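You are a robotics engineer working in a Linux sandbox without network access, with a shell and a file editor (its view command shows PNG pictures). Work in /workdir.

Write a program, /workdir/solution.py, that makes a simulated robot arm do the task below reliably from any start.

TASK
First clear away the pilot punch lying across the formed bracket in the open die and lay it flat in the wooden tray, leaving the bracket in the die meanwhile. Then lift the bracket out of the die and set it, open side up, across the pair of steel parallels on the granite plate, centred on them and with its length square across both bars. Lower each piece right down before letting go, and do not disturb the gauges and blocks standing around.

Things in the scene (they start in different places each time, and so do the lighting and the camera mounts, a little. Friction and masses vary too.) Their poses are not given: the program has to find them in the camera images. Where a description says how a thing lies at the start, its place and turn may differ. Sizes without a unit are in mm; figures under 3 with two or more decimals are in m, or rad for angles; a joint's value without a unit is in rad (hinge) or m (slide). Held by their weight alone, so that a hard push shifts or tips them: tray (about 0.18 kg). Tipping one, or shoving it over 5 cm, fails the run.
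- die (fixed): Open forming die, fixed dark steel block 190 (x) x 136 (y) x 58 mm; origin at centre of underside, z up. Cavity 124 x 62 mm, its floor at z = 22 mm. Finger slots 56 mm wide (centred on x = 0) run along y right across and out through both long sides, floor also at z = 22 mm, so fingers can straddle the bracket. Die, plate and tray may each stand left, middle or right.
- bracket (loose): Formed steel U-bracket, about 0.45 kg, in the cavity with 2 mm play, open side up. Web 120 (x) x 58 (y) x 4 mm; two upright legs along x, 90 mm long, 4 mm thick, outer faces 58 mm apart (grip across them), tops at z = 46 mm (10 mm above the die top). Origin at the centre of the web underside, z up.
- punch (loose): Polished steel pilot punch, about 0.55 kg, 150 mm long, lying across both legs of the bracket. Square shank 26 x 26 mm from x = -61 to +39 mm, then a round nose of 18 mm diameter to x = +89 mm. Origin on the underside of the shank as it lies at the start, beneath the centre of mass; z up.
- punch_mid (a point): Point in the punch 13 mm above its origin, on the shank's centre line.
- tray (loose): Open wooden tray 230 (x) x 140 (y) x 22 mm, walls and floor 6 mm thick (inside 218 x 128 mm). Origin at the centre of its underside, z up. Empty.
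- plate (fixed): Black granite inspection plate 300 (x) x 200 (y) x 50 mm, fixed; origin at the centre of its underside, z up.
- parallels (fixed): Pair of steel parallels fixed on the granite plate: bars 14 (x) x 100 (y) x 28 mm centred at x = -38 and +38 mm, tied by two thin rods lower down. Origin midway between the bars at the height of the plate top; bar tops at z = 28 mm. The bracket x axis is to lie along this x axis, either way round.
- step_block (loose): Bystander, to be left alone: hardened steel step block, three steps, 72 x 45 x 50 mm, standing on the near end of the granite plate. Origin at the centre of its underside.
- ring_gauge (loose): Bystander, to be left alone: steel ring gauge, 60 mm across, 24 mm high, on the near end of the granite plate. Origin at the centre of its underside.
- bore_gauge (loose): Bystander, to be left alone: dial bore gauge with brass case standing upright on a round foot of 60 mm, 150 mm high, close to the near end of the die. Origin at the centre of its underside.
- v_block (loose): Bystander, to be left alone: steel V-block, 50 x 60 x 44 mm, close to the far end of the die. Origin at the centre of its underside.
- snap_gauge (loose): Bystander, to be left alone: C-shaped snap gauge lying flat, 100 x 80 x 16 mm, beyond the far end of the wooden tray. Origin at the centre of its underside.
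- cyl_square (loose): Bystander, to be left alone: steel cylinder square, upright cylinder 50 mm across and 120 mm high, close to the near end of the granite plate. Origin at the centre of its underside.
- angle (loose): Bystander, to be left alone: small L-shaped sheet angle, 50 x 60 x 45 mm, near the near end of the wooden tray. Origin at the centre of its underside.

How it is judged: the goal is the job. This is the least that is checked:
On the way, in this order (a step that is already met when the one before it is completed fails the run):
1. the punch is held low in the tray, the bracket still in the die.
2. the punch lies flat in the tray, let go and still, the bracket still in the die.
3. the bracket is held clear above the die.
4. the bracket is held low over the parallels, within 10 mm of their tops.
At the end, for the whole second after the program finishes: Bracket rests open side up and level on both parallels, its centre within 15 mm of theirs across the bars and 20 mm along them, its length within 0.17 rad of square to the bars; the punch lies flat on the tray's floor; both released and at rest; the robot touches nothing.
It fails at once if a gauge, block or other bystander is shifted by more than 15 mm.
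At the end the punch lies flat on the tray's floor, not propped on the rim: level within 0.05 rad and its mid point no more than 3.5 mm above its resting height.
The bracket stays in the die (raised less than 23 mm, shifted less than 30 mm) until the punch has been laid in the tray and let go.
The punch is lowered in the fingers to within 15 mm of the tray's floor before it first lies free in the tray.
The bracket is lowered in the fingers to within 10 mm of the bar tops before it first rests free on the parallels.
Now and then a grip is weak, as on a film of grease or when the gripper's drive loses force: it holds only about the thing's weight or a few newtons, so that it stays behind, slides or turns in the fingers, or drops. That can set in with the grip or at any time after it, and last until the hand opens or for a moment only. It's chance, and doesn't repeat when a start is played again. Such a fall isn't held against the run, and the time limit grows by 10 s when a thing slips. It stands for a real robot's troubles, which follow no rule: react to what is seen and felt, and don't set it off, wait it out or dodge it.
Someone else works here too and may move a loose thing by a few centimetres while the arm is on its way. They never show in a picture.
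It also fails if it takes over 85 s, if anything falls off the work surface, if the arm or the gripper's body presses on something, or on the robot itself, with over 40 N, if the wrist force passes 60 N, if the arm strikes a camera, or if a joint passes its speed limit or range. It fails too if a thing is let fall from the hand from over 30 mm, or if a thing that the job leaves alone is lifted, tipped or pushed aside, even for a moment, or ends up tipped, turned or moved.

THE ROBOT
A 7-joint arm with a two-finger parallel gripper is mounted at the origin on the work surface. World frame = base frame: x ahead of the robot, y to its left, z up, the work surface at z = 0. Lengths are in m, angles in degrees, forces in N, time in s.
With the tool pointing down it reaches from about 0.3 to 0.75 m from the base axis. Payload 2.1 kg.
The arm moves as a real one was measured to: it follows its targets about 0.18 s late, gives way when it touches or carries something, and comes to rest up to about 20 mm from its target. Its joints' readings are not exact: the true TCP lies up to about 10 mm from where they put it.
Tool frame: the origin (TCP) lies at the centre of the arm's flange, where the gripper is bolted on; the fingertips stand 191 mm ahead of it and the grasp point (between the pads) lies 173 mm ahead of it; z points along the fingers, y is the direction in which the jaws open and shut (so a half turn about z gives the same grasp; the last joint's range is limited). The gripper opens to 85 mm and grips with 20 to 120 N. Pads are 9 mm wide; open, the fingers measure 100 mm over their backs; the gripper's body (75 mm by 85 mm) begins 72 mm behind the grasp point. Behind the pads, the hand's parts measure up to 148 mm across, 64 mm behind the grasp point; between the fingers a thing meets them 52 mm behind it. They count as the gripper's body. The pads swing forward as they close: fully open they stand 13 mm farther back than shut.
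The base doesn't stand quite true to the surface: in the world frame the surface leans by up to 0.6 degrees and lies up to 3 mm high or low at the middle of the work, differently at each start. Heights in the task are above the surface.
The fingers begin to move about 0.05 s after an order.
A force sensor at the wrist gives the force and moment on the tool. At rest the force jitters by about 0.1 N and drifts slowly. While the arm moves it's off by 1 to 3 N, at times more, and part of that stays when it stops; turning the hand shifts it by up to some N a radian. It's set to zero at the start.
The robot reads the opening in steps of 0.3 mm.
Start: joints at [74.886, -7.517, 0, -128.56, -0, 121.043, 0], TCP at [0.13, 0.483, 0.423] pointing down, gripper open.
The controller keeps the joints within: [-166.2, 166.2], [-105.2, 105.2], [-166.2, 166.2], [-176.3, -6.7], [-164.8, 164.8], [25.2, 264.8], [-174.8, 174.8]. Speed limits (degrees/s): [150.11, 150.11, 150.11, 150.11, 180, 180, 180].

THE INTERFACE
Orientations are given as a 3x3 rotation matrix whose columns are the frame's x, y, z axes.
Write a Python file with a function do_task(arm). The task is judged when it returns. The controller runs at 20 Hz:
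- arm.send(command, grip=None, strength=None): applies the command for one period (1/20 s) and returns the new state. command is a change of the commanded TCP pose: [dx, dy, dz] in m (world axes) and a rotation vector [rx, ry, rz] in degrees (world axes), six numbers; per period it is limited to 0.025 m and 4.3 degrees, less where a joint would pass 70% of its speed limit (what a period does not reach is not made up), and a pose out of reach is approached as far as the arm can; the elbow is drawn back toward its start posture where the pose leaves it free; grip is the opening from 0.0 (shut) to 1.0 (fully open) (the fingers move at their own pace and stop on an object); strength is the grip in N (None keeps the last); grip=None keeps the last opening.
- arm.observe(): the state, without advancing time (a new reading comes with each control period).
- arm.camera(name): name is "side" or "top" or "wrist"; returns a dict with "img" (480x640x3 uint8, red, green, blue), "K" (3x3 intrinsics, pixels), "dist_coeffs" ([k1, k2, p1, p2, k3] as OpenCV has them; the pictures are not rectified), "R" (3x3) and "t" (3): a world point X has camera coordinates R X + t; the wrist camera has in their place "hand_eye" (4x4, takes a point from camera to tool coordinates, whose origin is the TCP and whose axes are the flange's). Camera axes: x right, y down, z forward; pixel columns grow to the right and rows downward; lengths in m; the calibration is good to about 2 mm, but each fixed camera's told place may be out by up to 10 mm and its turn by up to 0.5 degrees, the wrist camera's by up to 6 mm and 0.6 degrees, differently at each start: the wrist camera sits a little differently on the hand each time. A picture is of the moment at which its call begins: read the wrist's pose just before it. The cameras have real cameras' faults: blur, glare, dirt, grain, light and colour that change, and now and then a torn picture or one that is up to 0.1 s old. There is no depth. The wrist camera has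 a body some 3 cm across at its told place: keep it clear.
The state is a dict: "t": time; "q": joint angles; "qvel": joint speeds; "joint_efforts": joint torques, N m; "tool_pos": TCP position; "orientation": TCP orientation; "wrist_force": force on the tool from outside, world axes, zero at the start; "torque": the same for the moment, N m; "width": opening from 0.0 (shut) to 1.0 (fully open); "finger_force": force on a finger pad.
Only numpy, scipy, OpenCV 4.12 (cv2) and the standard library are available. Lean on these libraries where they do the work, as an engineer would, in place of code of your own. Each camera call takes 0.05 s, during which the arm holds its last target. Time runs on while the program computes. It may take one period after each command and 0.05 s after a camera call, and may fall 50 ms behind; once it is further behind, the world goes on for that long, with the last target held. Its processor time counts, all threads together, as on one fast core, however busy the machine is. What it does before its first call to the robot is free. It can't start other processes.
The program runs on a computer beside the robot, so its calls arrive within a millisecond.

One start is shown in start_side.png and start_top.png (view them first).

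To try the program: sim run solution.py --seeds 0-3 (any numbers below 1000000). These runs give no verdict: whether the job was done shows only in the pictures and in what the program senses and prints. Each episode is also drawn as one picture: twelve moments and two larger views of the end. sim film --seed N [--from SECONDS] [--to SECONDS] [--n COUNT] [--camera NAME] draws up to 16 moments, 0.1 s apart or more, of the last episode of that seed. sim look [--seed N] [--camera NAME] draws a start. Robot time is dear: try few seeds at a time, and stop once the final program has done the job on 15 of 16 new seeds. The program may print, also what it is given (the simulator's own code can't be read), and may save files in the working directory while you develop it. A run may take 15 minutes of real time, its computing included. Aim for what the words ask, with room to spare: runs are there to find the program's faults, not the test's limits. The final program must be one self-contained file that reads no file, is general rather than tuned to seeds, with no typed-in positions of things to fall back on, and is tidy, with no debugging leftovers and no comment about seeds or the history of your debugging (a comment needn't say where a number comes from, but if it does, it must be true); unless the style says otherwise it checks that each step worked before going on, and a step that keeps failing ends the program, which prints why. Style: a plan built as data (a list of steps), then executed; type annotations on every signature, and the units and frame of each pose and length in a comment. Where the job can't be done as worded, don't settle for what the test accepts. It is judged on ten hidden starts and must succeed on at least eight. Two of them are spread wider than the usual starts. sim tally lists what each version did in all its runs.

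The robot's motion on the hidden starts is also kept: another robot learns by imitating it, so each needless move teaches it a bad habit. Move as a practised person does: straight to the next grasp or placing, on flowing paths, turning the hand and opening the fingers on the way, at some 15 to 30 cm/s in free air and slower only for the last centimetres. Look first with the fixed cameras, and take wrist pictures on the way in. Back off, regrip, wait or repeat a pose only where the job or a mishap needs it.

View /workdir/start_side.png

View /workdir/start_top.png

```bash
cd /workdir; ls -la; sim --help; sim run --help; sim look --help; sim film --help; nproc; python3 -V; python3 -c "import scipy,numpy;print(scipy.__version__,numpy.__version__)"; pip list 2>/dev/null
```

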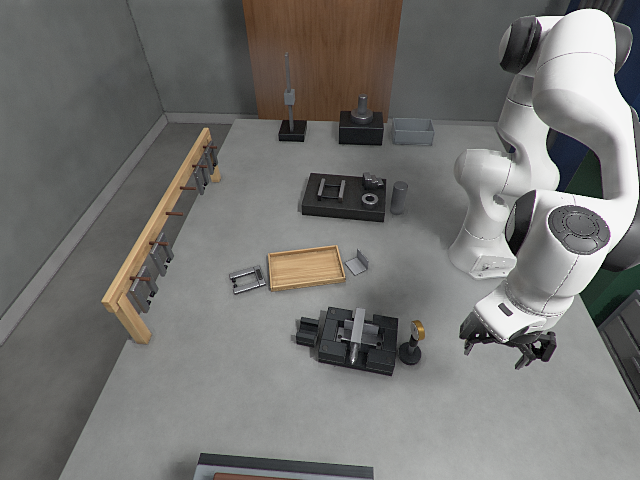

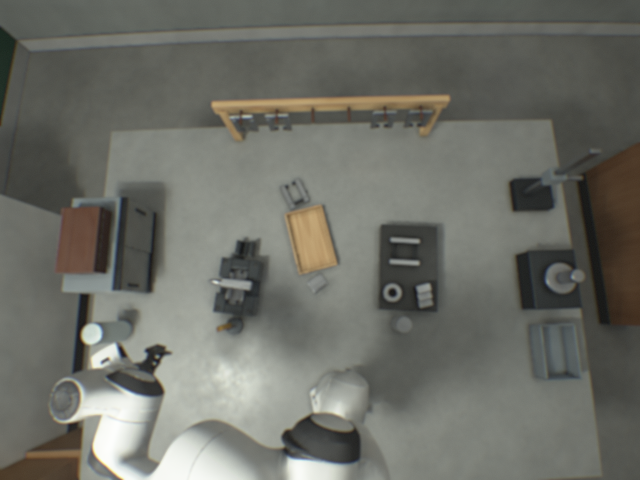

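```text
total 764
drwxr-xr-x  3 agent agent   4096 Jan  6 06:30 .
drwxr-xr-x 23 root  root    4096 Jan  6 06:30 ..
drwxr-xr-x  2 agent agent   4096 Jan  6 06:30 pics
-rw-r--r--  1 agent agent 433111 Jan  1  1970 start_side.png
-rw-r--r--  1 agent agent 332551 Jan  1  1970 start_top.png
usage: sim [-h] {run,look,film,tally} ...

positional arguments:
  {run,look,film,tally}

options:
  -h, --help            show this help message and exit
usage: sim run [-h] [--seeds SEEDS] [--film] program

positional arguments:
  program

options:
  -h, --help     show this help message and exit
  --seeds SEEDS
  --film
usage: sim look [-h] [--seed SEED] [--camera CAMERA]

options:
  -h, --help       show this help message and exit
  --seed SEED
  --camera CAMERA
usage: sim film [-h] [--seed SEED] [--from START] [--to STOP] [--n N]
                [--camera CAMERA]

options:
  -h, --help       show this help message and exit
  --seed SEED
  --from START
  --to STOP
  --n N
  --camera CAMERA
4
Python 3.13.15
1.16.1 2.3.5
```

```bash
cd /workdir; ls pics; sim tally; for s in 0 1 2; do sim look --seed $s; done; sim look --seed 0 --camera wrist; ls pics
```

```text
no runs yet
picture: /workdir/pics/look_1.png
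picture: /workdir/pics/look_2.png
picture: /workdir/pics/look_3.png
picture: /workdir/pics/look_4.png
look_1.png
look_2.png
look_3.png
look_4.png
```

View /workdir/pics/look_1.png

View /workdir/pics/look_2.png

View /workdir/pics/look_3.png

View /workdir/pics/look_4.png

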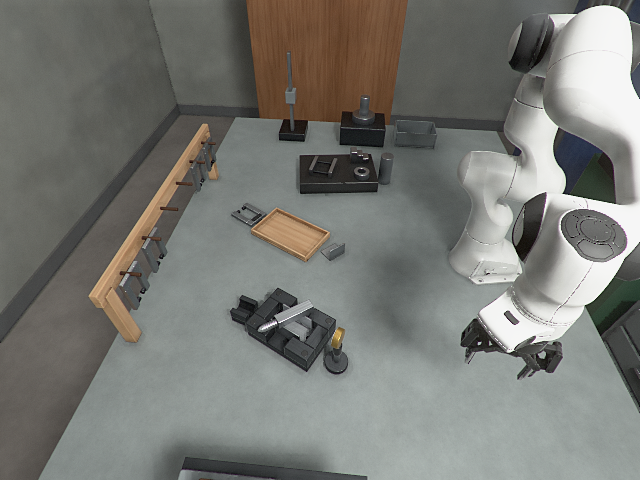

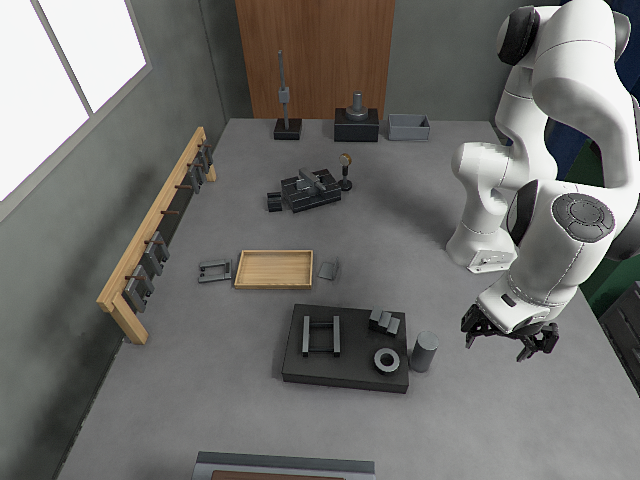

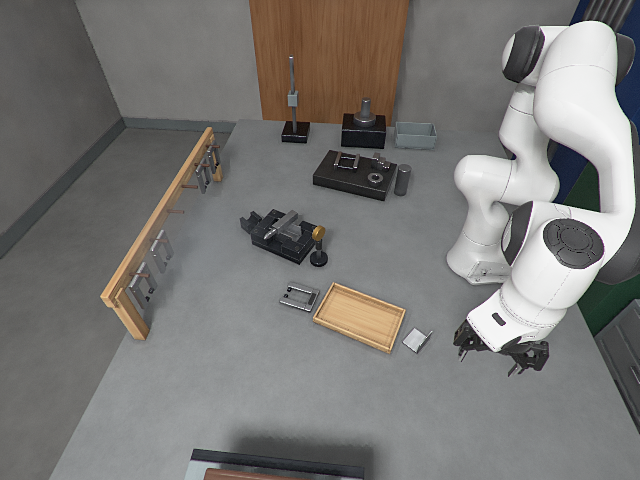

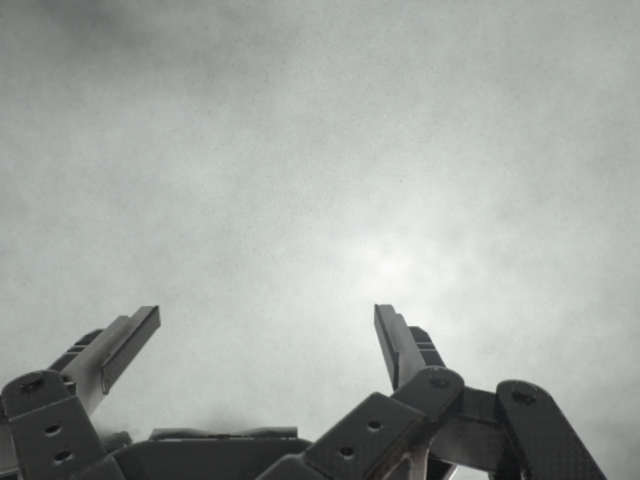

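```bash
cd /workdir; mkdir -p data; cat > probe0.py <<'E'
import numpy as np, pickle, os, time
def do_task(arm):
    s=arm.observe()
    d={'s':s}
    for n in ('side','top','wrist'):
        d[n]=[arm.camera(n) for _ in range(2)]
    k=len([f for f in os.listdir('/workdir/data') if f.startswith('start')])
    fn='/workdir/data/start_%d.pkl'%int(time.time()*1000%1e9)
    pickle.dump(d,open(fn,'wb'))
    np.set_printoptions(precision=4,suppress=True)
    print(fn,os.getcwd())
    if k==0:
      print(s)
      for n in ('side','top','wrist'):
        print(n,{a:b for a,b in d[n][0].items() if a!='img'})
E
time sim run probe0.py --seeds 0-1; ls data pics
```

```text
seed 0: ran (1.6 s)
  peaks (forces smoothed over 0.04 s; joint_speed as a share of its limit): {'wrist_N': 0.05, 'joint_speed': 0.0}
  printed:
    /workdir/data/start_217086142.pkl /workdir
    {'t': 0.0, 'q': array([  74.8851,   -7.3138,    0.0009, -128.6141,   -0.    ,  121.0412,
              0.0009]), 'qvel': array([-0.0618, -0.0141, -0.0401,  0.0121,  0.0355,  0.0811,  0.0093]), 'joint_efforts': array([ -0.0626, -27.2632,  -0.1705,  23.5338,   0.6798,   2.5084,
             0.0267]), 'tool_pos': array([0.1304, 0.4828, 0.4205]), 'orientation': array([[ 0.2608,  0.9654, -0.0012],
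           [ 0.9654, -0.2608, -0.0044],
           [-0.0045,  0.    , -1.    ]]), 'wrist_force': array([0., 0., 0.]), 'torque': array([-0.0036, -0.0023, -0.0054]), 'finger_force': 0.0, 'width': 0.9990163934426229}
    side {'K': array([[366.35,   0.  , 321.98],
           [  0.  , 366.46, 233.03],
           [  0.  ,   0.  ,   1.  ]]), 'dist_coeffs': array([-0.0326,  0.0369, -0.0002, -0.0002, -0.0128]), 'R': array([[-0.9959, -0.0886,  0.0177],
           [-0.0751,  0.7033, -0.7069],
           [ 0.0502, -0.7054, -0.707 ]]), 't': array([0.4739, 0.0878, 1.1694])}
    top {'K': array([[335.1429,   0.    , 330.9286],
           [  0.    , 335.1429, 247.2143],
           [  0.    ,   0.    ,   1.    ]]), 'dist_coeffs': array([-0.0305,  0.    ,  0.    ,  0.    ,  0.    ]), 'R': array([[-0.0102, -0.9999, -0.004 ],
           [-0.9874,  0.0107, -0.1581],
           [ 0.1582,  0.0024, -0.9874]]), 't': array([0.002 , 0.4859, 1.145 ])}
    wrist {'K': array([[422.9333,   0.    , 319.1   ],
           [  0.    , 422.9333, 233.3667],
           [  0.    ,   0.    ,   1.    ]]), 'dist_coeffs': array([0.0232, 0.    , 0.    , 0.    , 0.    ]), 'hand_eye': array([[-0.0006,  0.9687,  0.2484, -0.0706],
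           [-1.    , -0.0005, -0.0006, -0.0232],
           [-0.0004, -0.2484,  0.9687,  0.0209],
           [ 0.    ,  0.    ,  0.    ,  1.    ]])}
seed 1: ran (1.6 s)
  peaks (forces smoothed over 0.04 s; joint_speed as a share of its limit): {'wrist_N': 0.04, 'joint_speed': 0.0}
  printed:
    /workdir/data/start_217086406.pkl /workdir
2 run
data:
start_217086142.pkl
start_217086406.pkl

pics:
look_1.png
look_2.png
look_3.png
look_4.png

real	0m3.854s
user	0m0.021s
sys	0m0.008s
```

```bash
cd /workdir; sim run probe0.py --seeds 2-15 | grep -c ran; cd data; i=0; for f in $(ls start_*.pkl | sort); do mv $f s$i.pkl; i=$((i+1)); done; cd ..; cat > mont.py <<'E'
import pickle,cv2,numpy as np
def ortho(c,z,res=0.002,x0=0.15,x1=0.9,y0=-0.62,y1=0.62):
    xs=np.arange(x1,x0,-res); ys=np.arange(y1,y0,-res)
    X,Y=np.meshgrid(xs,ys,indexing='ij')
    P=np.stack([X,Y,np.full_like(X,z)],-1).reshape(-1,3)
    p=P@c['R'].T+c['t']; u=p[:,:2]/p[:,2:]
    r2=(u**2).sum(1,keepdims=True);k=c['dist_coeffs']
    u=u*(1+k[0]*r2+k[1]*r2**2+k[4]*r2**3)
    u=u*[c['K'][0,0],c['K'][1,1]]+c['K'][:2,2]
    u=u.reshape(*X.shape,2).astype(np.float32)
    return cv2.remap(c['img'],u,None,cv2.INTER_CUBIC)
if __name__=='__main__':
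  for b in range(2):
    rows=[]
    for i in range(8*b,8*b+8):
        d=pickle.load(open(f'data/s{i}.pkl','rb'))
        rows.append(np.hstack([ortho(d[n][0],0.05,0.0025) for n in('side','top')]))
    im=np.hstack([np.vstack(rows[:4]),np.vstack(rows[4:])])
    cv2.imwrite(f'm{b}.png',im[...,::-1])
E
python3 mont.py
```

View /workdir/m0.png

View /workdir/m1.png

```text
14
```

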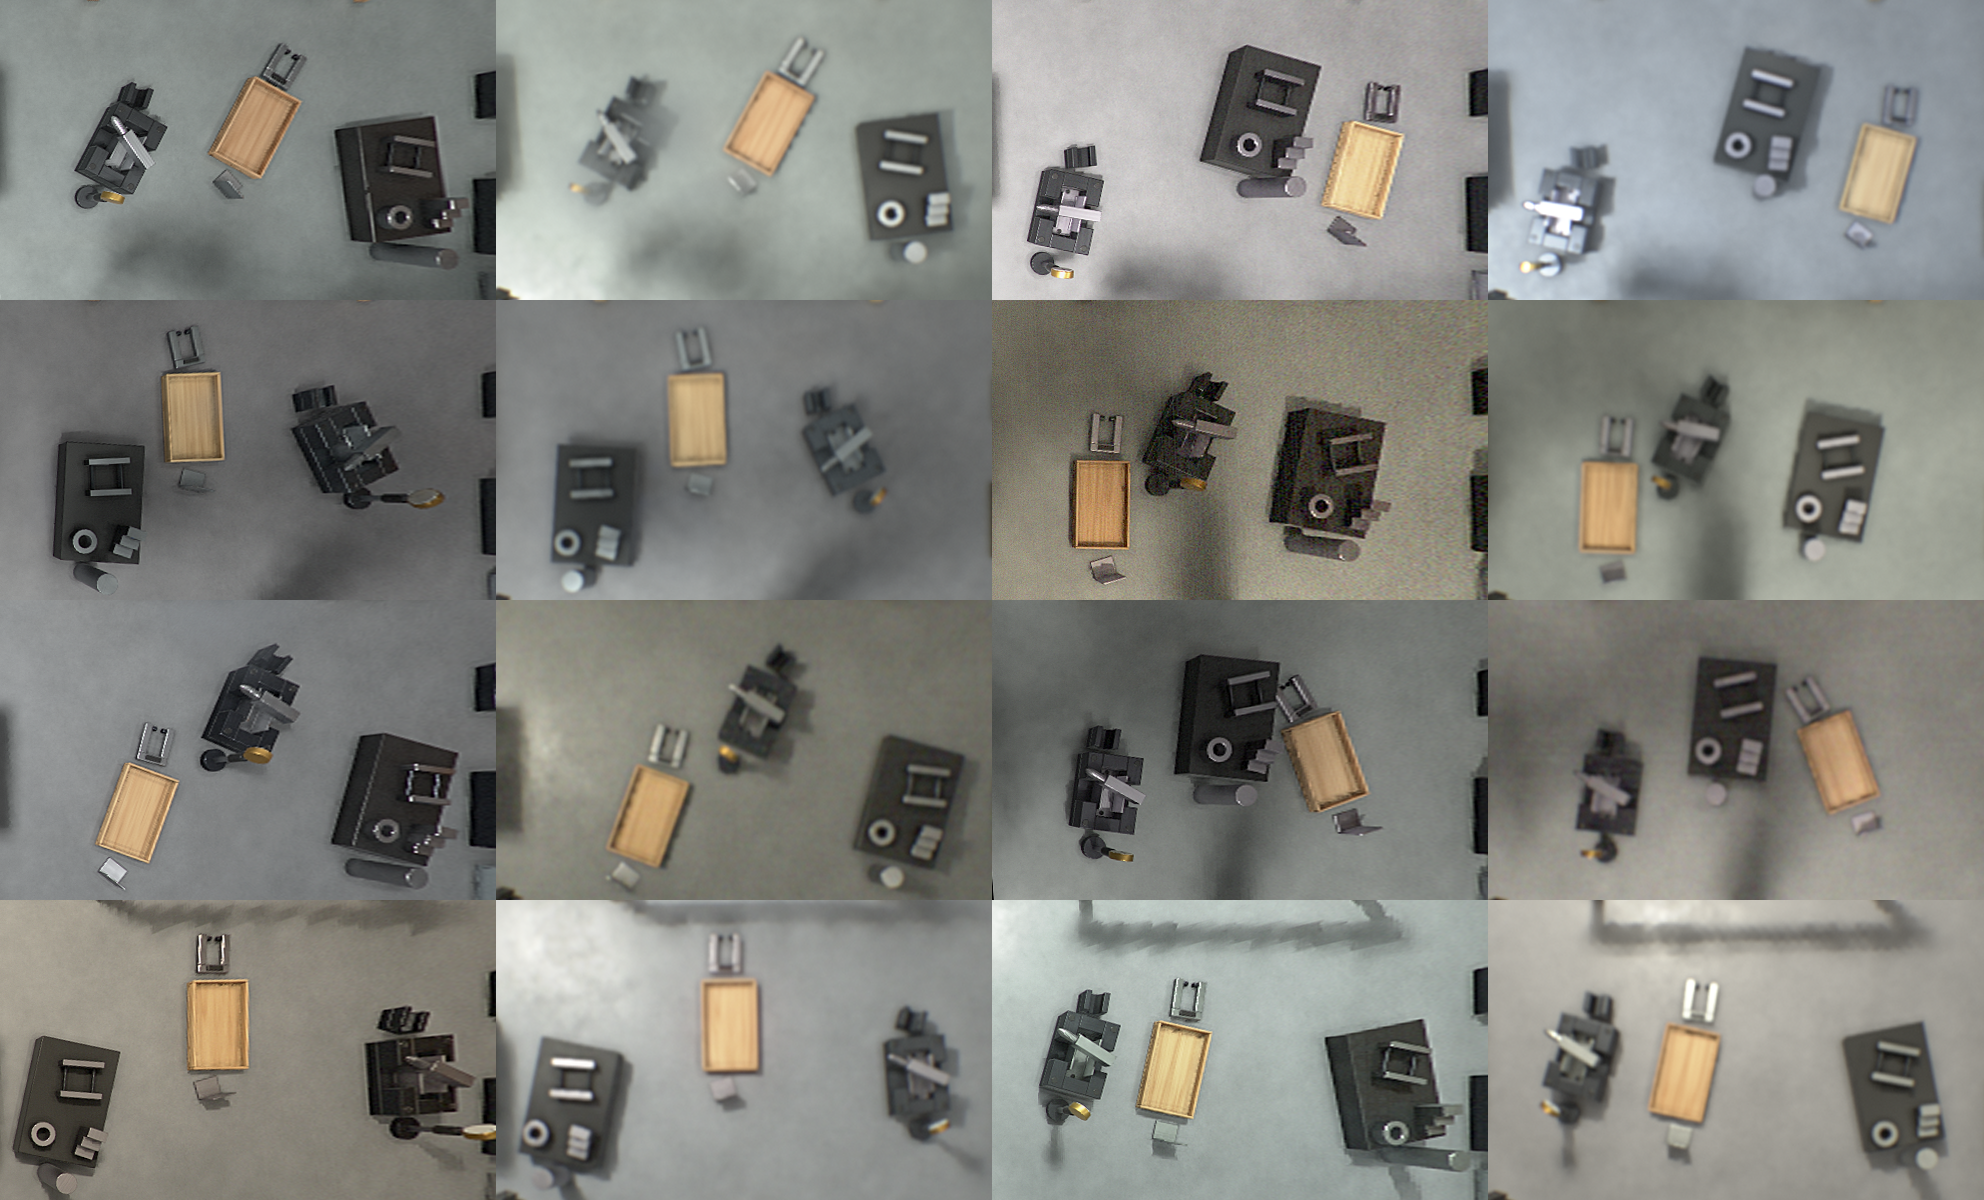

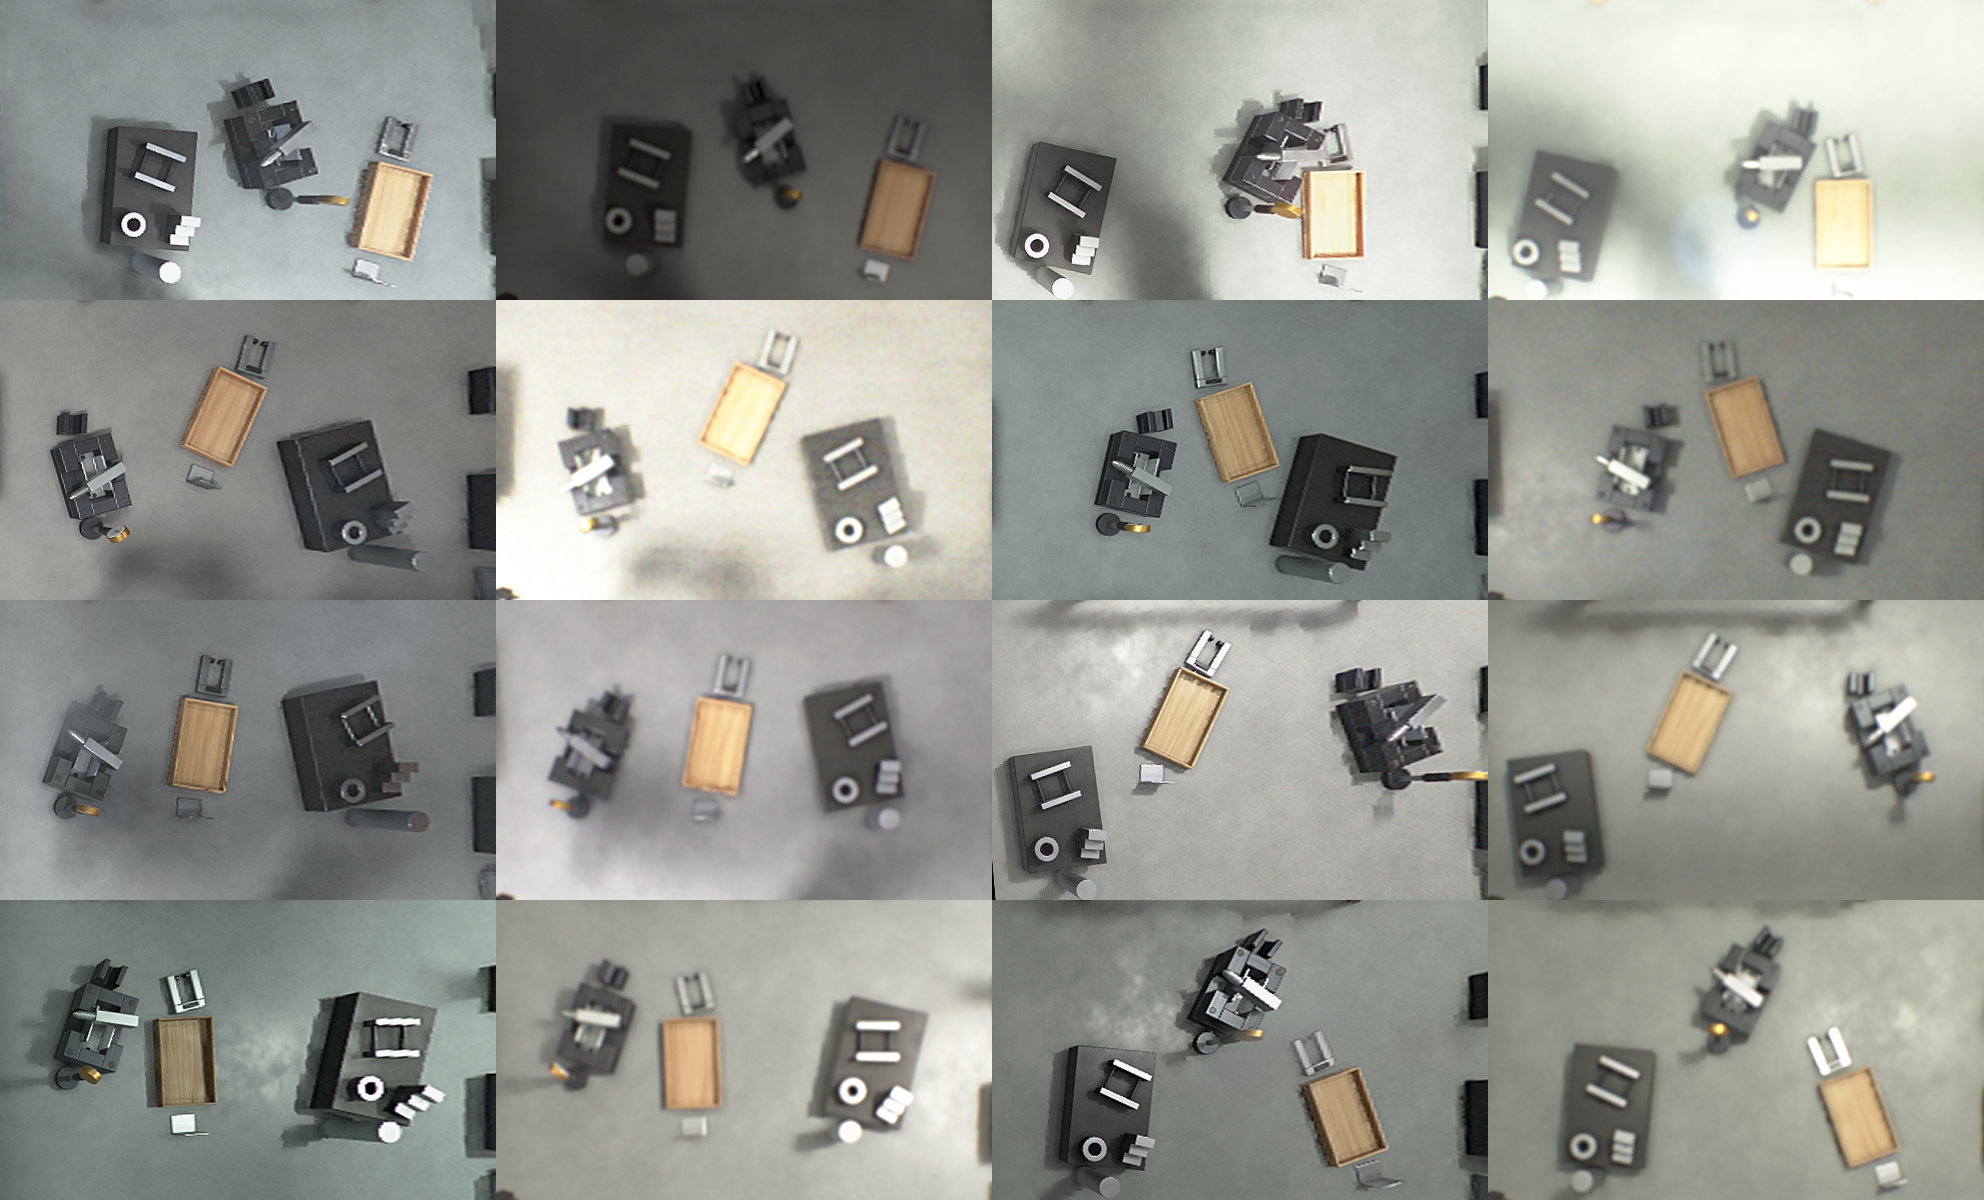

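```bash
cd /workdir; cat > w.py <<'E'
import pickle,cv2,numpy as np
np.set_printoptions(precision=4,suppress=True,linewidth=150)
rows=[]
for i in range(16):
    d=pickle.load(open(f'data/s{i}.pkl','rb'));c=d['wrist'][0]
    H=np.linalg.inv(c['hand_eye'])
    print(i,c['hand_eye'][:3,3],c['hand_eye'][:3,2],c['K'][0,0],c['K'][:2,2],c['dist_coeffs'][0],d['s']['tool_pos'],[(-d[n][0]['R'].T@d[n][0]['t']) for n in('side','top')])
    im=cv2.resize(c['img'][270:430,60:460],None,fx=2,fy=2,interpolation=cv2.INTER_CUBIC)
    for sy in(-1,1):
      for sx in(-1,1):
        P=np.array([[sx*.0045,sy*.0425,.178]])
        u=cv2.projectPoints(P,cv2.Rodrigues(H[:3,:3])[0],H[:3,3],c['K'],c['dist_coeffs'])[0].ravel()
        cv2.circle(im,(int((u[0]-60)*2),int((u[1]-270)*2)),2,(255,0,0),-1)
    rows.append(im)
cv2.imwrite('m0.png',np.hstack([np.vstack(rows[:4]),np.vstack(rows[4:8])])[...,::-1])
E
python3 w.py
```

View /workdir/m0.png

```text
0 [-0.0706 -0.0232  0.0209] [ 0.2484 -0.0006  0.9687] 422.9333333333333 [319.1    233.3667] 0.0232 [0.1304 0.4828 0.4205] [array([0.4199, 0.8051, 0.8805]), array([ 0.2986, -0.0059,  1.2074])]
1 [-0.0706 -0.0232  0.0209] [ 0.2484 -0.0006  0.9687] 422.9333333333333 [319.1    233.3667] 0.0232 [0.1304 0.4828 0.4205] [array([0.4268, 0.8244, 0.8881]), array([0.2861, 0.0135, 1.2241])]
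2 [-0.0706 -0.0232  0.021 ] [ 0.2484 -0.0006  0.9687] 422.9333333333333 [319.1    233.3667] 0.0232 [0.1304 0.4828 0.4205] [array([0.4152, 0.8239, 0.9157]), array([0.2887, 0.0194, 1.2316])]
3 [-0.0706 -0.0232  0.0209] [ 0.2484 -0.0006  0.9687] 422.9333333333333 [319.1    233.3667] 0.0232 [0.1304 0.4828 0.4205] [array([0.3905, 0.8351, 0.8752]), array([0.2913, 0.0078, 1.2284])]
4 [-0.0706 -0.0232  0.021 ] [ 0.2484 -0.0006  0.9687] 422.9333333333333 [319.1    233.3667] 0.0232 [0.1304 0.4828 0.4205] [array([0.4004, 0.8125, 0.902 ]), array([0.2882, 0.013 , 1.2124])]
5 [-0.0706 -0.0232  0.0209] [ 0.2484 -0.0006  0.9687] 422.9333333333333 [319.1    233.3667] 0.0232 [0.1304 0.4828 0.4205] [array([0.4402, 0.797 , 0.9047]), array([0.2851, 0.0013, 1.2284])]
6 [-0.0706 -0.0232  0.0209] [ 0.2484 -0.0006  0.9687] 422.9333333333333 [319.1    233.3667] 0.0232 [0.1304 0.4828 0.4205] [array([0.4246, 0.8127, 0.8939]), array([ 0.3221, -0.0037,  1.2219])]
7 [-0.0706 -0.0232  0.0209] [ 0.2484 -0.0006  0.9687] 422.9333333333333 [319.1    233.3667] 0.0232 [0.1304 0.4828 0.4205] [array([0.3961, 0.8006, 0.9038]), array([ 0.2661, -0.0085,  1.2081])]
8 [-0.0706 -0.0232  0.021 ] [ 0.2484 -0.0006  0.9687] 422.9333333333333 [319.1    233.3667] 0.0232 [0.1304 0.4828 0.4205] [array([0.4364, 0.8102, 0.914 ]), array([0.3142, 0.0191, 1.2222])]
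9 [-0.0706 -0.0232  0.021 ] [ 0.2484 -0.0006  0.9687] 422.9333333333333 [319.1    233.3667] 0.0232 [0.1304 0.4828 0.4205] [array([0.4381, 0.831 , 0.8912]), array([0.2992, 0.0175, 1.2297])]
10 [-0.0706 -0.0232  0.0209] [ 0.2484 -0.0006  0.9687] 422.9333333333333 [319.1    233.3667] 0.0232 [0.1304 0.4828 0.4205] [array([0.4427, 0.8288, 0.9199]), array([ 0.3236, -0.0052,  1.2362])]
11 [-0.0706 -0.0232  0.0209] [ 0.2484 -0.0006  0.9687] 422.9333333333333 [319.1    233.3667] 0.0232 [0.1304 0.4828 0.4205] [array([0.3954, 0.8355, 0.9058]), array([0.2875, 0.0245, 1.2162])]
12 [-0.0706 -0.0232  0.021 ] [ 0.2484 -0.0006  0.9687] 422.9333333333333 [319.1    233.3667] 0.0232 [0.1304 0.4828 0.4205] [array([0.4243, 0.8105, 0.9148]), array([0.278 , 0.0074, 1.2314])]
13 [-0.0706 -0.0232  0.021 ] [ 0.2484 -0.0006  0.9687] 422.9333333333333 [319.1    233.3667] 0.0232 [0.1304 0.4828 0.4205] [array([0.4115, 0.814 , 0.9104]), array([0.3194, 0.0067, 1.2336])]
14 [-0.0706 -0.0232  0.0209] [ 0.2484 -0.0006  0.9687] 422.9333333333333 [319.1    233.3667] 0.0232 [0.1304 0.4828 0.4205] [array([0.4063, 0.8103, 0.8886]), array([0.303 , 0.0192, 1.2214])]
15 [-0.0706 -0.0232  0.0209] [ 0.2484 -0.0006  0.9687] 422.9333333333333 [319.1    233.3667] 0.0232 [0.1304 0.4828 0.4205] [array([0.4126, 0.8168, 0.908 ]), array([0.2855, 0.0056, 1.2281])]
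```

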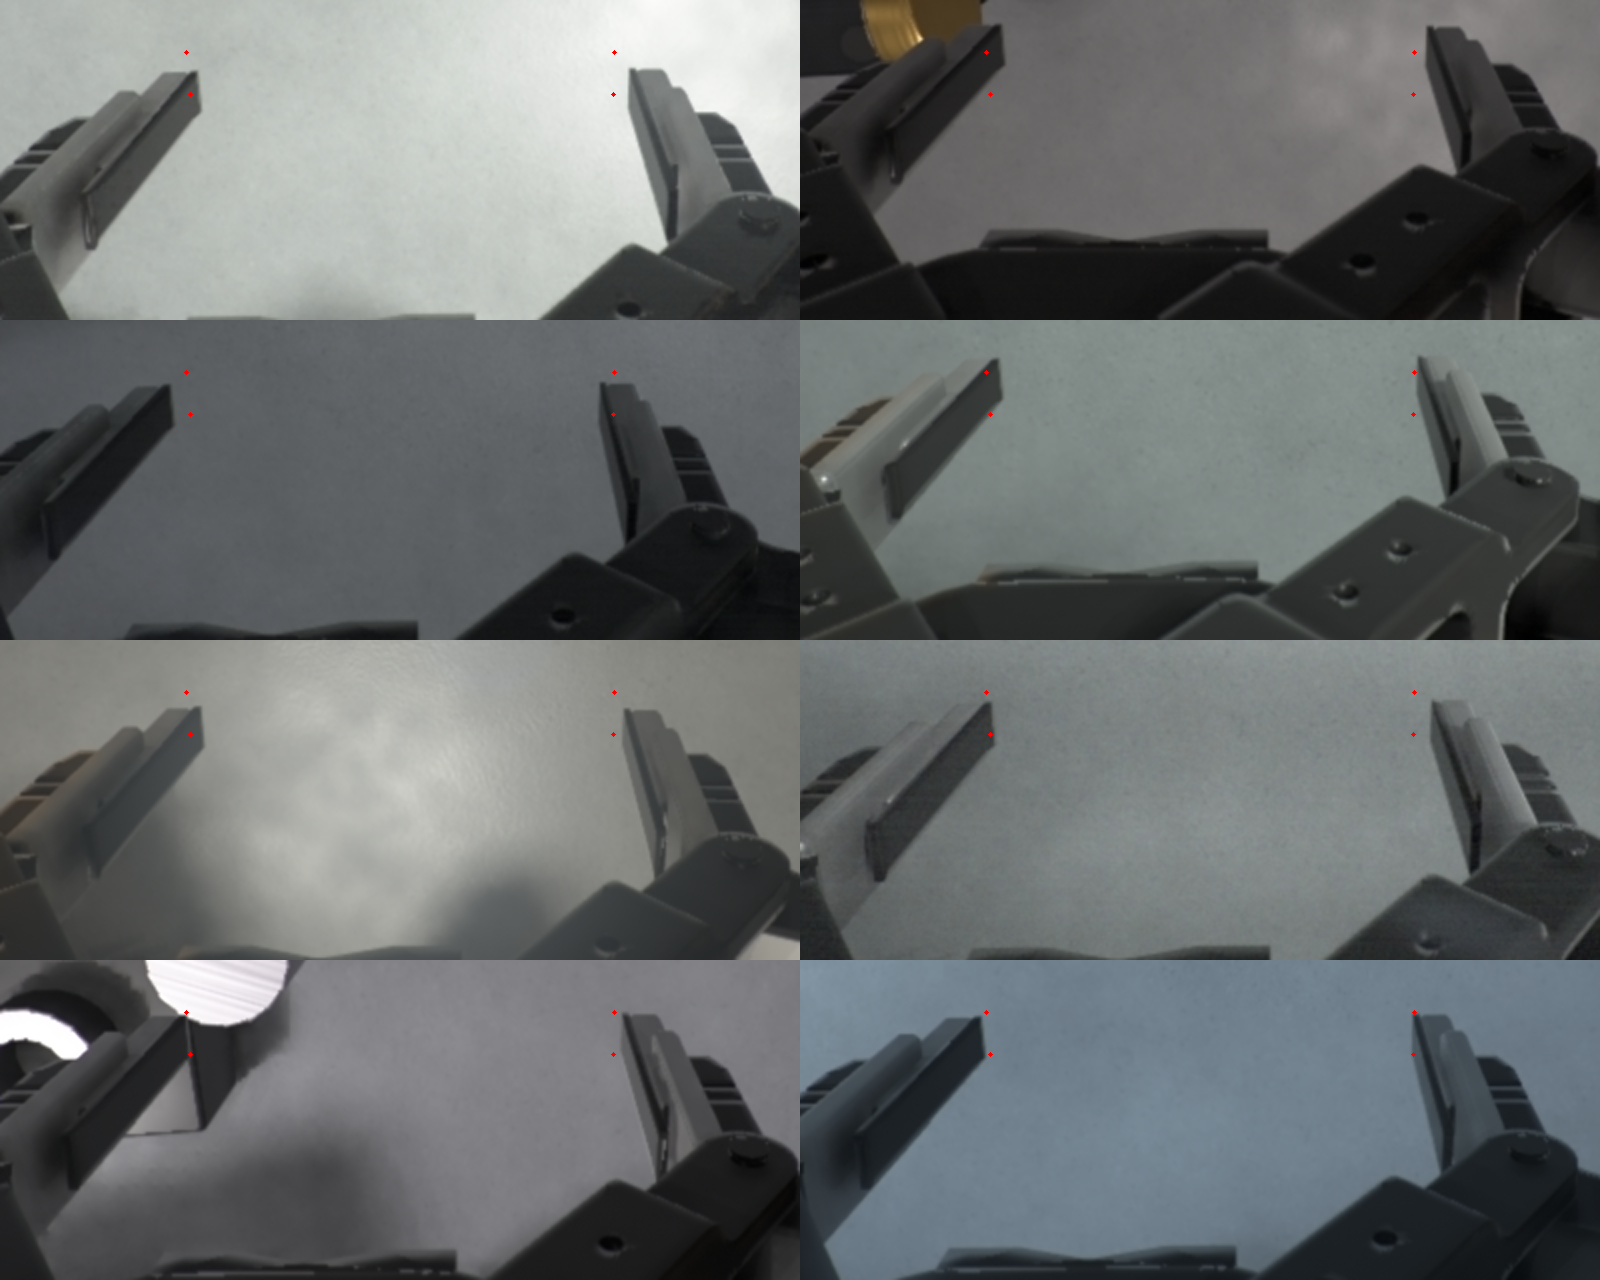

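```bash
cd /workdir; cat > coarse.py <<'E'
import pickle,cv2,numpy as np,time
from mont import ortho
RES=0.005;X1=0.90;Y1=0.68
def orth(c,z): return ortho(c,z,RES,0.12,X1,-Y1,Y1).astype(np.float32)
def kernel(rects,yaw,half):
    n=int(half/RES); g=-np.arange(-n,n+1)*RES
    X,Y=np.meshgrid(g,g,indexing='ij'); c,s=np.cos(yaw),np.sin(yaw)
    u,v=c*X+s*Y,-s*X+c*Y
    ms=[np.clip((hx-abs(u-cx))/RES+.5,0,1)*np.clip((hy-abs(v))/RES+.5,0,1) for cx,hx,hy in rects]
    return ms
def best(img,kf,yaws,mask=None):
    b=(-9,)
    for a in yaws:
        r=cv2.filter2D(img,-1,kf(a).astype(np.float32),borderType=cv2.BORDER_REPLICATE)
        if mask is not None: r=np.where(mask,r,-9)
        i=np.unravel_index(r.argmax(),r.shape)
        if r[i]>b[0]: b=(r[i],X1-i[0]*RES,Y1-i[1]*RES,a)
    return b
def slab(hx,hy,m=0.02):
    def f(a):
        i,o=kernel([(0,hx,hy),(0,hx+m,hy+m)],a,np.hypot(hx+m,hy+m))
        return i/i.sum()-(o-i)/(o-i).sum()
    return f
def bars(a):
    l,r,o=kernel([(-.038,.007,.05),(.038,.007,.05),(0,.06,.06)],a,.09)
    i=l+r
    return i/i.sum()-(o-i)/(o-i).sum()
def find(cs):
    yaws=np.radians(np.arange(-48,49,6))
    warm=[];dark=[]
    for c in cs:
        o=orth(c,0.018); w=(o[...,0]-o[...,2])/(o.sum(-1)+30); warm.append(np.clip((w-np.median(w))/.08,0,1))
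        g=np.clip(np.log(orth(c,0.052).mean(-1)+8)*45,0,255).astype(np.uint8)
        bg=cv2.medianBlur(cv2.morphologyEx(cv2.medianBlur(g,7),cv2.MORPH_CLOSE,np.ones((55,55))),9)
        dark.append(np.clip((bg.astype(np.float32)-g)/45,0,1))
    X,Y=np.meshgrid(X1-np.arange(g.shape[0])*RES,Y1-np.arange(g.shape[1])*RES,indexing='ij')
    ok=(np.hypot(X,Y)>0.33)&(np.hypot(X,Y)<0.8)&(abs(Y)<0.58)
    tray=best(np.mean(warm,0),slab(.115,.07),yaws,ok)
    D=np.sqrt(dark[0]*dark[1])
    plate=best(D,slab(.15,.1),yaws,ok)
    die=best(D,slab(.095,.068),yaws,ok&(np.hypot(X-plate[1],Y-plate[2])>.16)&(np.hypot(X-tray[1],Y-tray[2])>.12))
    g=np.log(orth(cs[1],0.078).mean(-1)+8)
    par=best(g,bars,np.radians(np.arange(-60,61,4)),np.hypot(X-plate[1],Y-plate[2])<.1)
    return dict(tray=tray,plate=plate,die=die,par=par),D
if __name__=='__main__':
    rows=[];out=[]
    for i in range(16):
        d=pickle.load(open(f'data/s{i}.pkl','rb'));cs=[d['side'][0],d['top'][0]]
        t=time.process_time();r,D=find(cs);out.append(r);print(i,round(time.process_time()-t,2),{k:np.round([*v[:3],np.degrees(v[3])],2).tolist() for k,v in r.items()})
        im=np.hstack([orth(cs[1],.05).astype(np.uint8),np.dstack([D*255]*3).astype(np.uint8)]).copy()
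        for k,h in dict(tray=(.115,.07),plate=(.15,.1),die=(.095,.068),par=(.045,.05)).items():
            _,x,y,a=r[k];P=np.array([[1,1],[1,-1],[-1,-1],[-1,1]])*h@np.array([[np.cos(a),np.sin(a)],[-np.sin(a),np.cos(a)]])+[x,y]
            cv2.polylines(im,[np.int32(np.round(np.c_[(Y1-P[:,1])/RES,(X1-P[:,0])/RES]))],True,(255,0,0))
        rows.append(im)
    pickle.dump(out,open('data/coarse.pkl','wb'))
    cv2.imwrite('m0.png',cv2.resize(np.hstack([np.vstack(rows[:8]),np.vstack(rows[8:])]),None,fx=1.4,fy=1.4)[...,::-1])
E
python3 coarse.py
```

View /workdir/m0.png

```text
0 0.35 {'tray': [0.67, 0.59, -0.05, -30.0], 'plate': [0.49, 0.46, -0.38, 6.0], 'die': [0.34, 0.61, 0.26, 48.0], 'par': [0.79, 0.52, -0.39, -8.0]}
1 0.22 {'tray': [0.71, 0.62, 0.12, 0.0], 'plate': [0.36, 0.44, 0.37, -6.0], 'die': [0.31, 0.59, -0.2, -42.0], 'par': [0.65, 0.45, 0.38, 4.0]}
2 0.22 {'tray': [0.72, 0.36, 0.26, -18.0], 'plate': [0.51, 0.4, -0.39, -18.0], 'die': [0.36, 0.55, 0.01, -30.0], 'par': [0.65, 0.44, -0.44, -8.0]}
3 0.22 {'tray': [0.62, 0.6, 0.04, 0.0], 'plate': [0.4, 0.47, -0.43, -6.0], 'die': [0.37, 0.31, 0.43, -6.0], 'par': [0.25, 0.44, -0.42, -24.0]}
4 0.22 {'tray': [0.67, 0.48, -0.36, -18.0], 'plate': [0.44, 0.62, -0.07, -12.0], 'die': [0.28, 0.48, 0.4, -12.0], 'par': [0.7, 0.66, -0.07, -16.0]}
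5 0.22 {'tray': [0.74, 0.38, 0.33, 0.0], 'plate': [0.47, 0.47, -0.24, -12.0], 'die': [0.34, 0.48, 0.15, -6.0], 'par': [0.75, 0.5, -0.26, 8.0]}
6 0.23 {'tray': [0.67, 0.5, -0.26, 18.0], 'plate': [0.5, 0.6, 0.02, -6.0], 'die': [0.36, 0.34, 0.34, -12.0], 'par': [0.8, 0.66, -0.01, 12.0]}
7 0.22 {'tray': [0.73, 0.48, 0.14, -12.0], 'plate': [0.47, 0.44, -0.38, 12.0], 'die': [0.41, 0.42, 0.42, -24.0], 'par': [0.76, 0.48, -0.39, -12.0]}
8 0.22 {'tray': [0.59, 0.38, -0.38, -12.0], 'plate': [0.37, 0.56, -0.04, 24.0], 'die': [0.29, 0.51, 0.31, -6.0], 'par': [0.37, 0.57, -0.03, 36.0]}
9 0.22 {'tray': [0.5, 0.62, 0.03, -24.0], 'plate': [0.41, 0.44, -0.24, 12.0], 'die': [0.27, 0.56, 0.4, 18.0], 'par': [0.63, 0.48, -0.26, 28.0]}
10 0.22 {'tray': [0.69, 0.54, 0.08, -12.0], 'plate': [0.45, 0.54, -0.26, 12.0], 'die': [0.3, 0.44, 0.41, 48.0], 'par': [0.68, 0.6, -0.28, 28.0]}
11 0.22 {'tray': [0.74, 0.5, 0.14, 0.0], 'plate': [0.31, 0.49, -0.28, -12.0], 'die': [0.25, 0.51, 0.44, -6.0], 'par': [0.73, 0.54, -0.33, -4.0]}
12 0.22 {'tray': [0.37, 0.35, -0.28, 0.0], 'plate': [0.3, 0.52, -0.08, -30.0], 'die': [0.22, 0.46, 0.4, 48.0], 'par': [0.22, 0.52, -0.06, 4.0]}
13 0.22 {'tray': [0.66, 0.58, -0.02, 18.0], 'plate': [0.37, 0.4, -0.24, -18.0], 'die': [0.26, 0.56, 0.22, -24.0], 'par': [0.69, 0.44, -0.28, -8.0]}
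14 0.22 {'tray': [0.76, 0.61, 0.12, -24.0], 'plate': [0.37, 0.57, -0.35, 30.0], 'die': [0.29, 0.29, 0.49, 12.0], 'par': [0.31, 0.61, -0.34, 36.0]}
15 0.22 {'tray': [0.71, 0.36, -0.31, 18.0], 'plate': [0.27, 0.34, 0.36, -30.0], 'die': [0.26, 0.62, 0.05, 48.0], 'par': [0.39, 0.38, 0.34, -24.0]}
```

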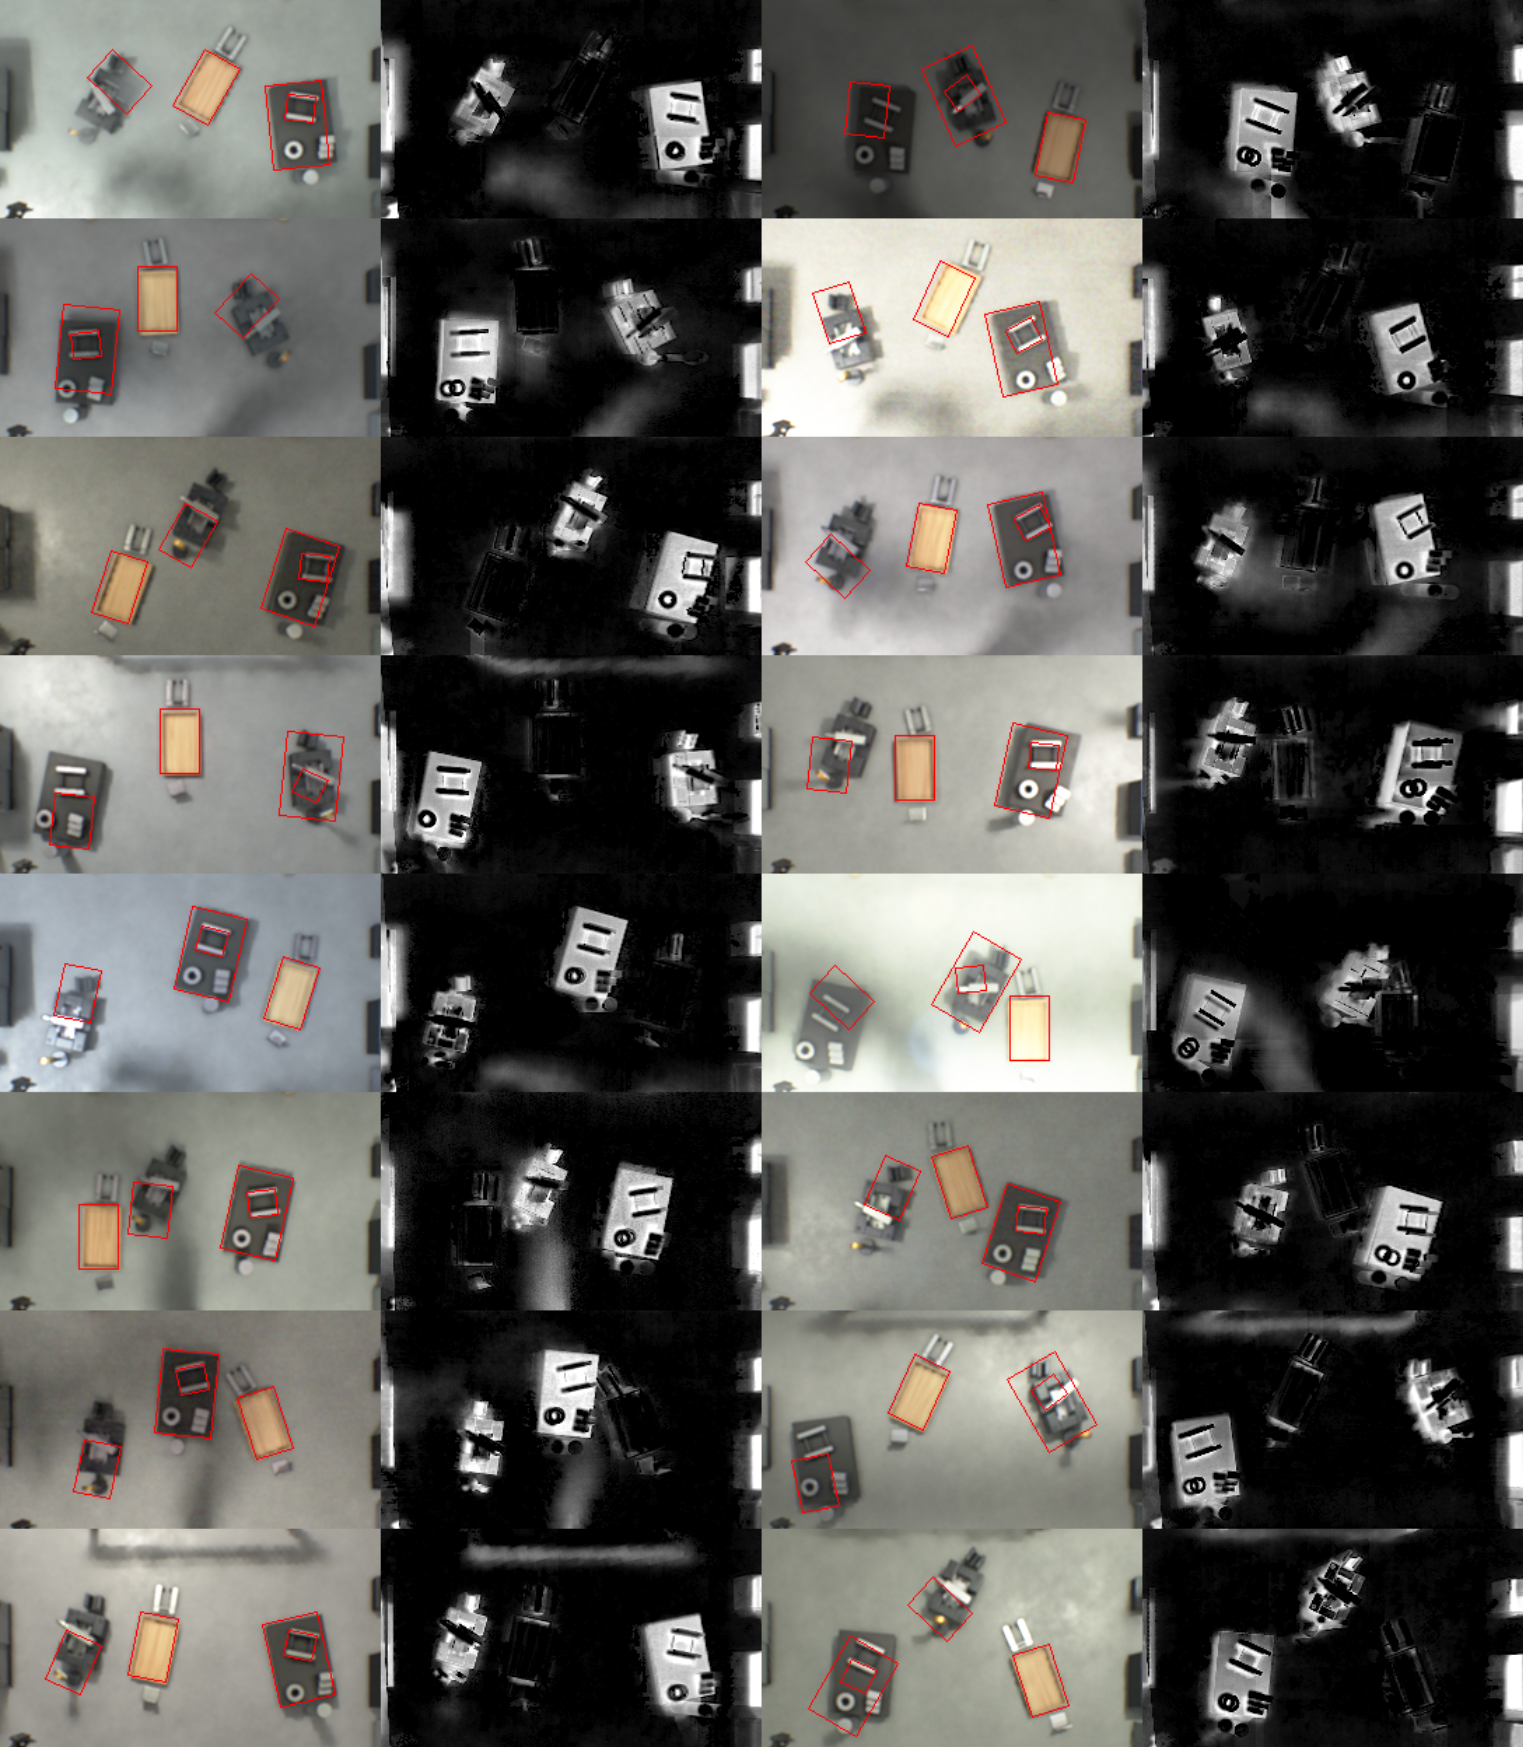

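```bash
cd /workdir; cat > t.py <<'E'
from coarse import *
from scipy.signal import fftconvolve
d=pickle.load(open(f'data/s3.pkl','rb'));cs=[d['side'][0],d['top'][0]]
r,D=find(cs)
k=slab(.15,.1)(-0.1).astype(np.float32)
a=cv2.filter2D(D,-1,k,borderType=cv2.BORDER_REPLICATE);b=fftconvolve(D,k[::-1,::-1],'same')
print(D.dtype,D.shape,k.shape,a.max(),b.max(),np.unravel_index(a.argmax(),a.shape),np.unravel_index(b.argmax(),a.shape))
cv2.imwrite('m0.png',cv2.resize(np.vstack([D*255,a*300+50,b*300+50]),None,fx=2,fy=2))
E
python3 t.py
```

View /workdir/m0.png

```text
float32 (156, 272) (83, 83) 0.3990565 0.3990565 (np.int64(86), np.int64(222)) (np.int64(86), np.int64(222))
[ WARN:0@0.783] global loadsave.cpp:1063 imwrite_ Unsupported depth image for selected encoder is fallbacked to CV_8U.
```

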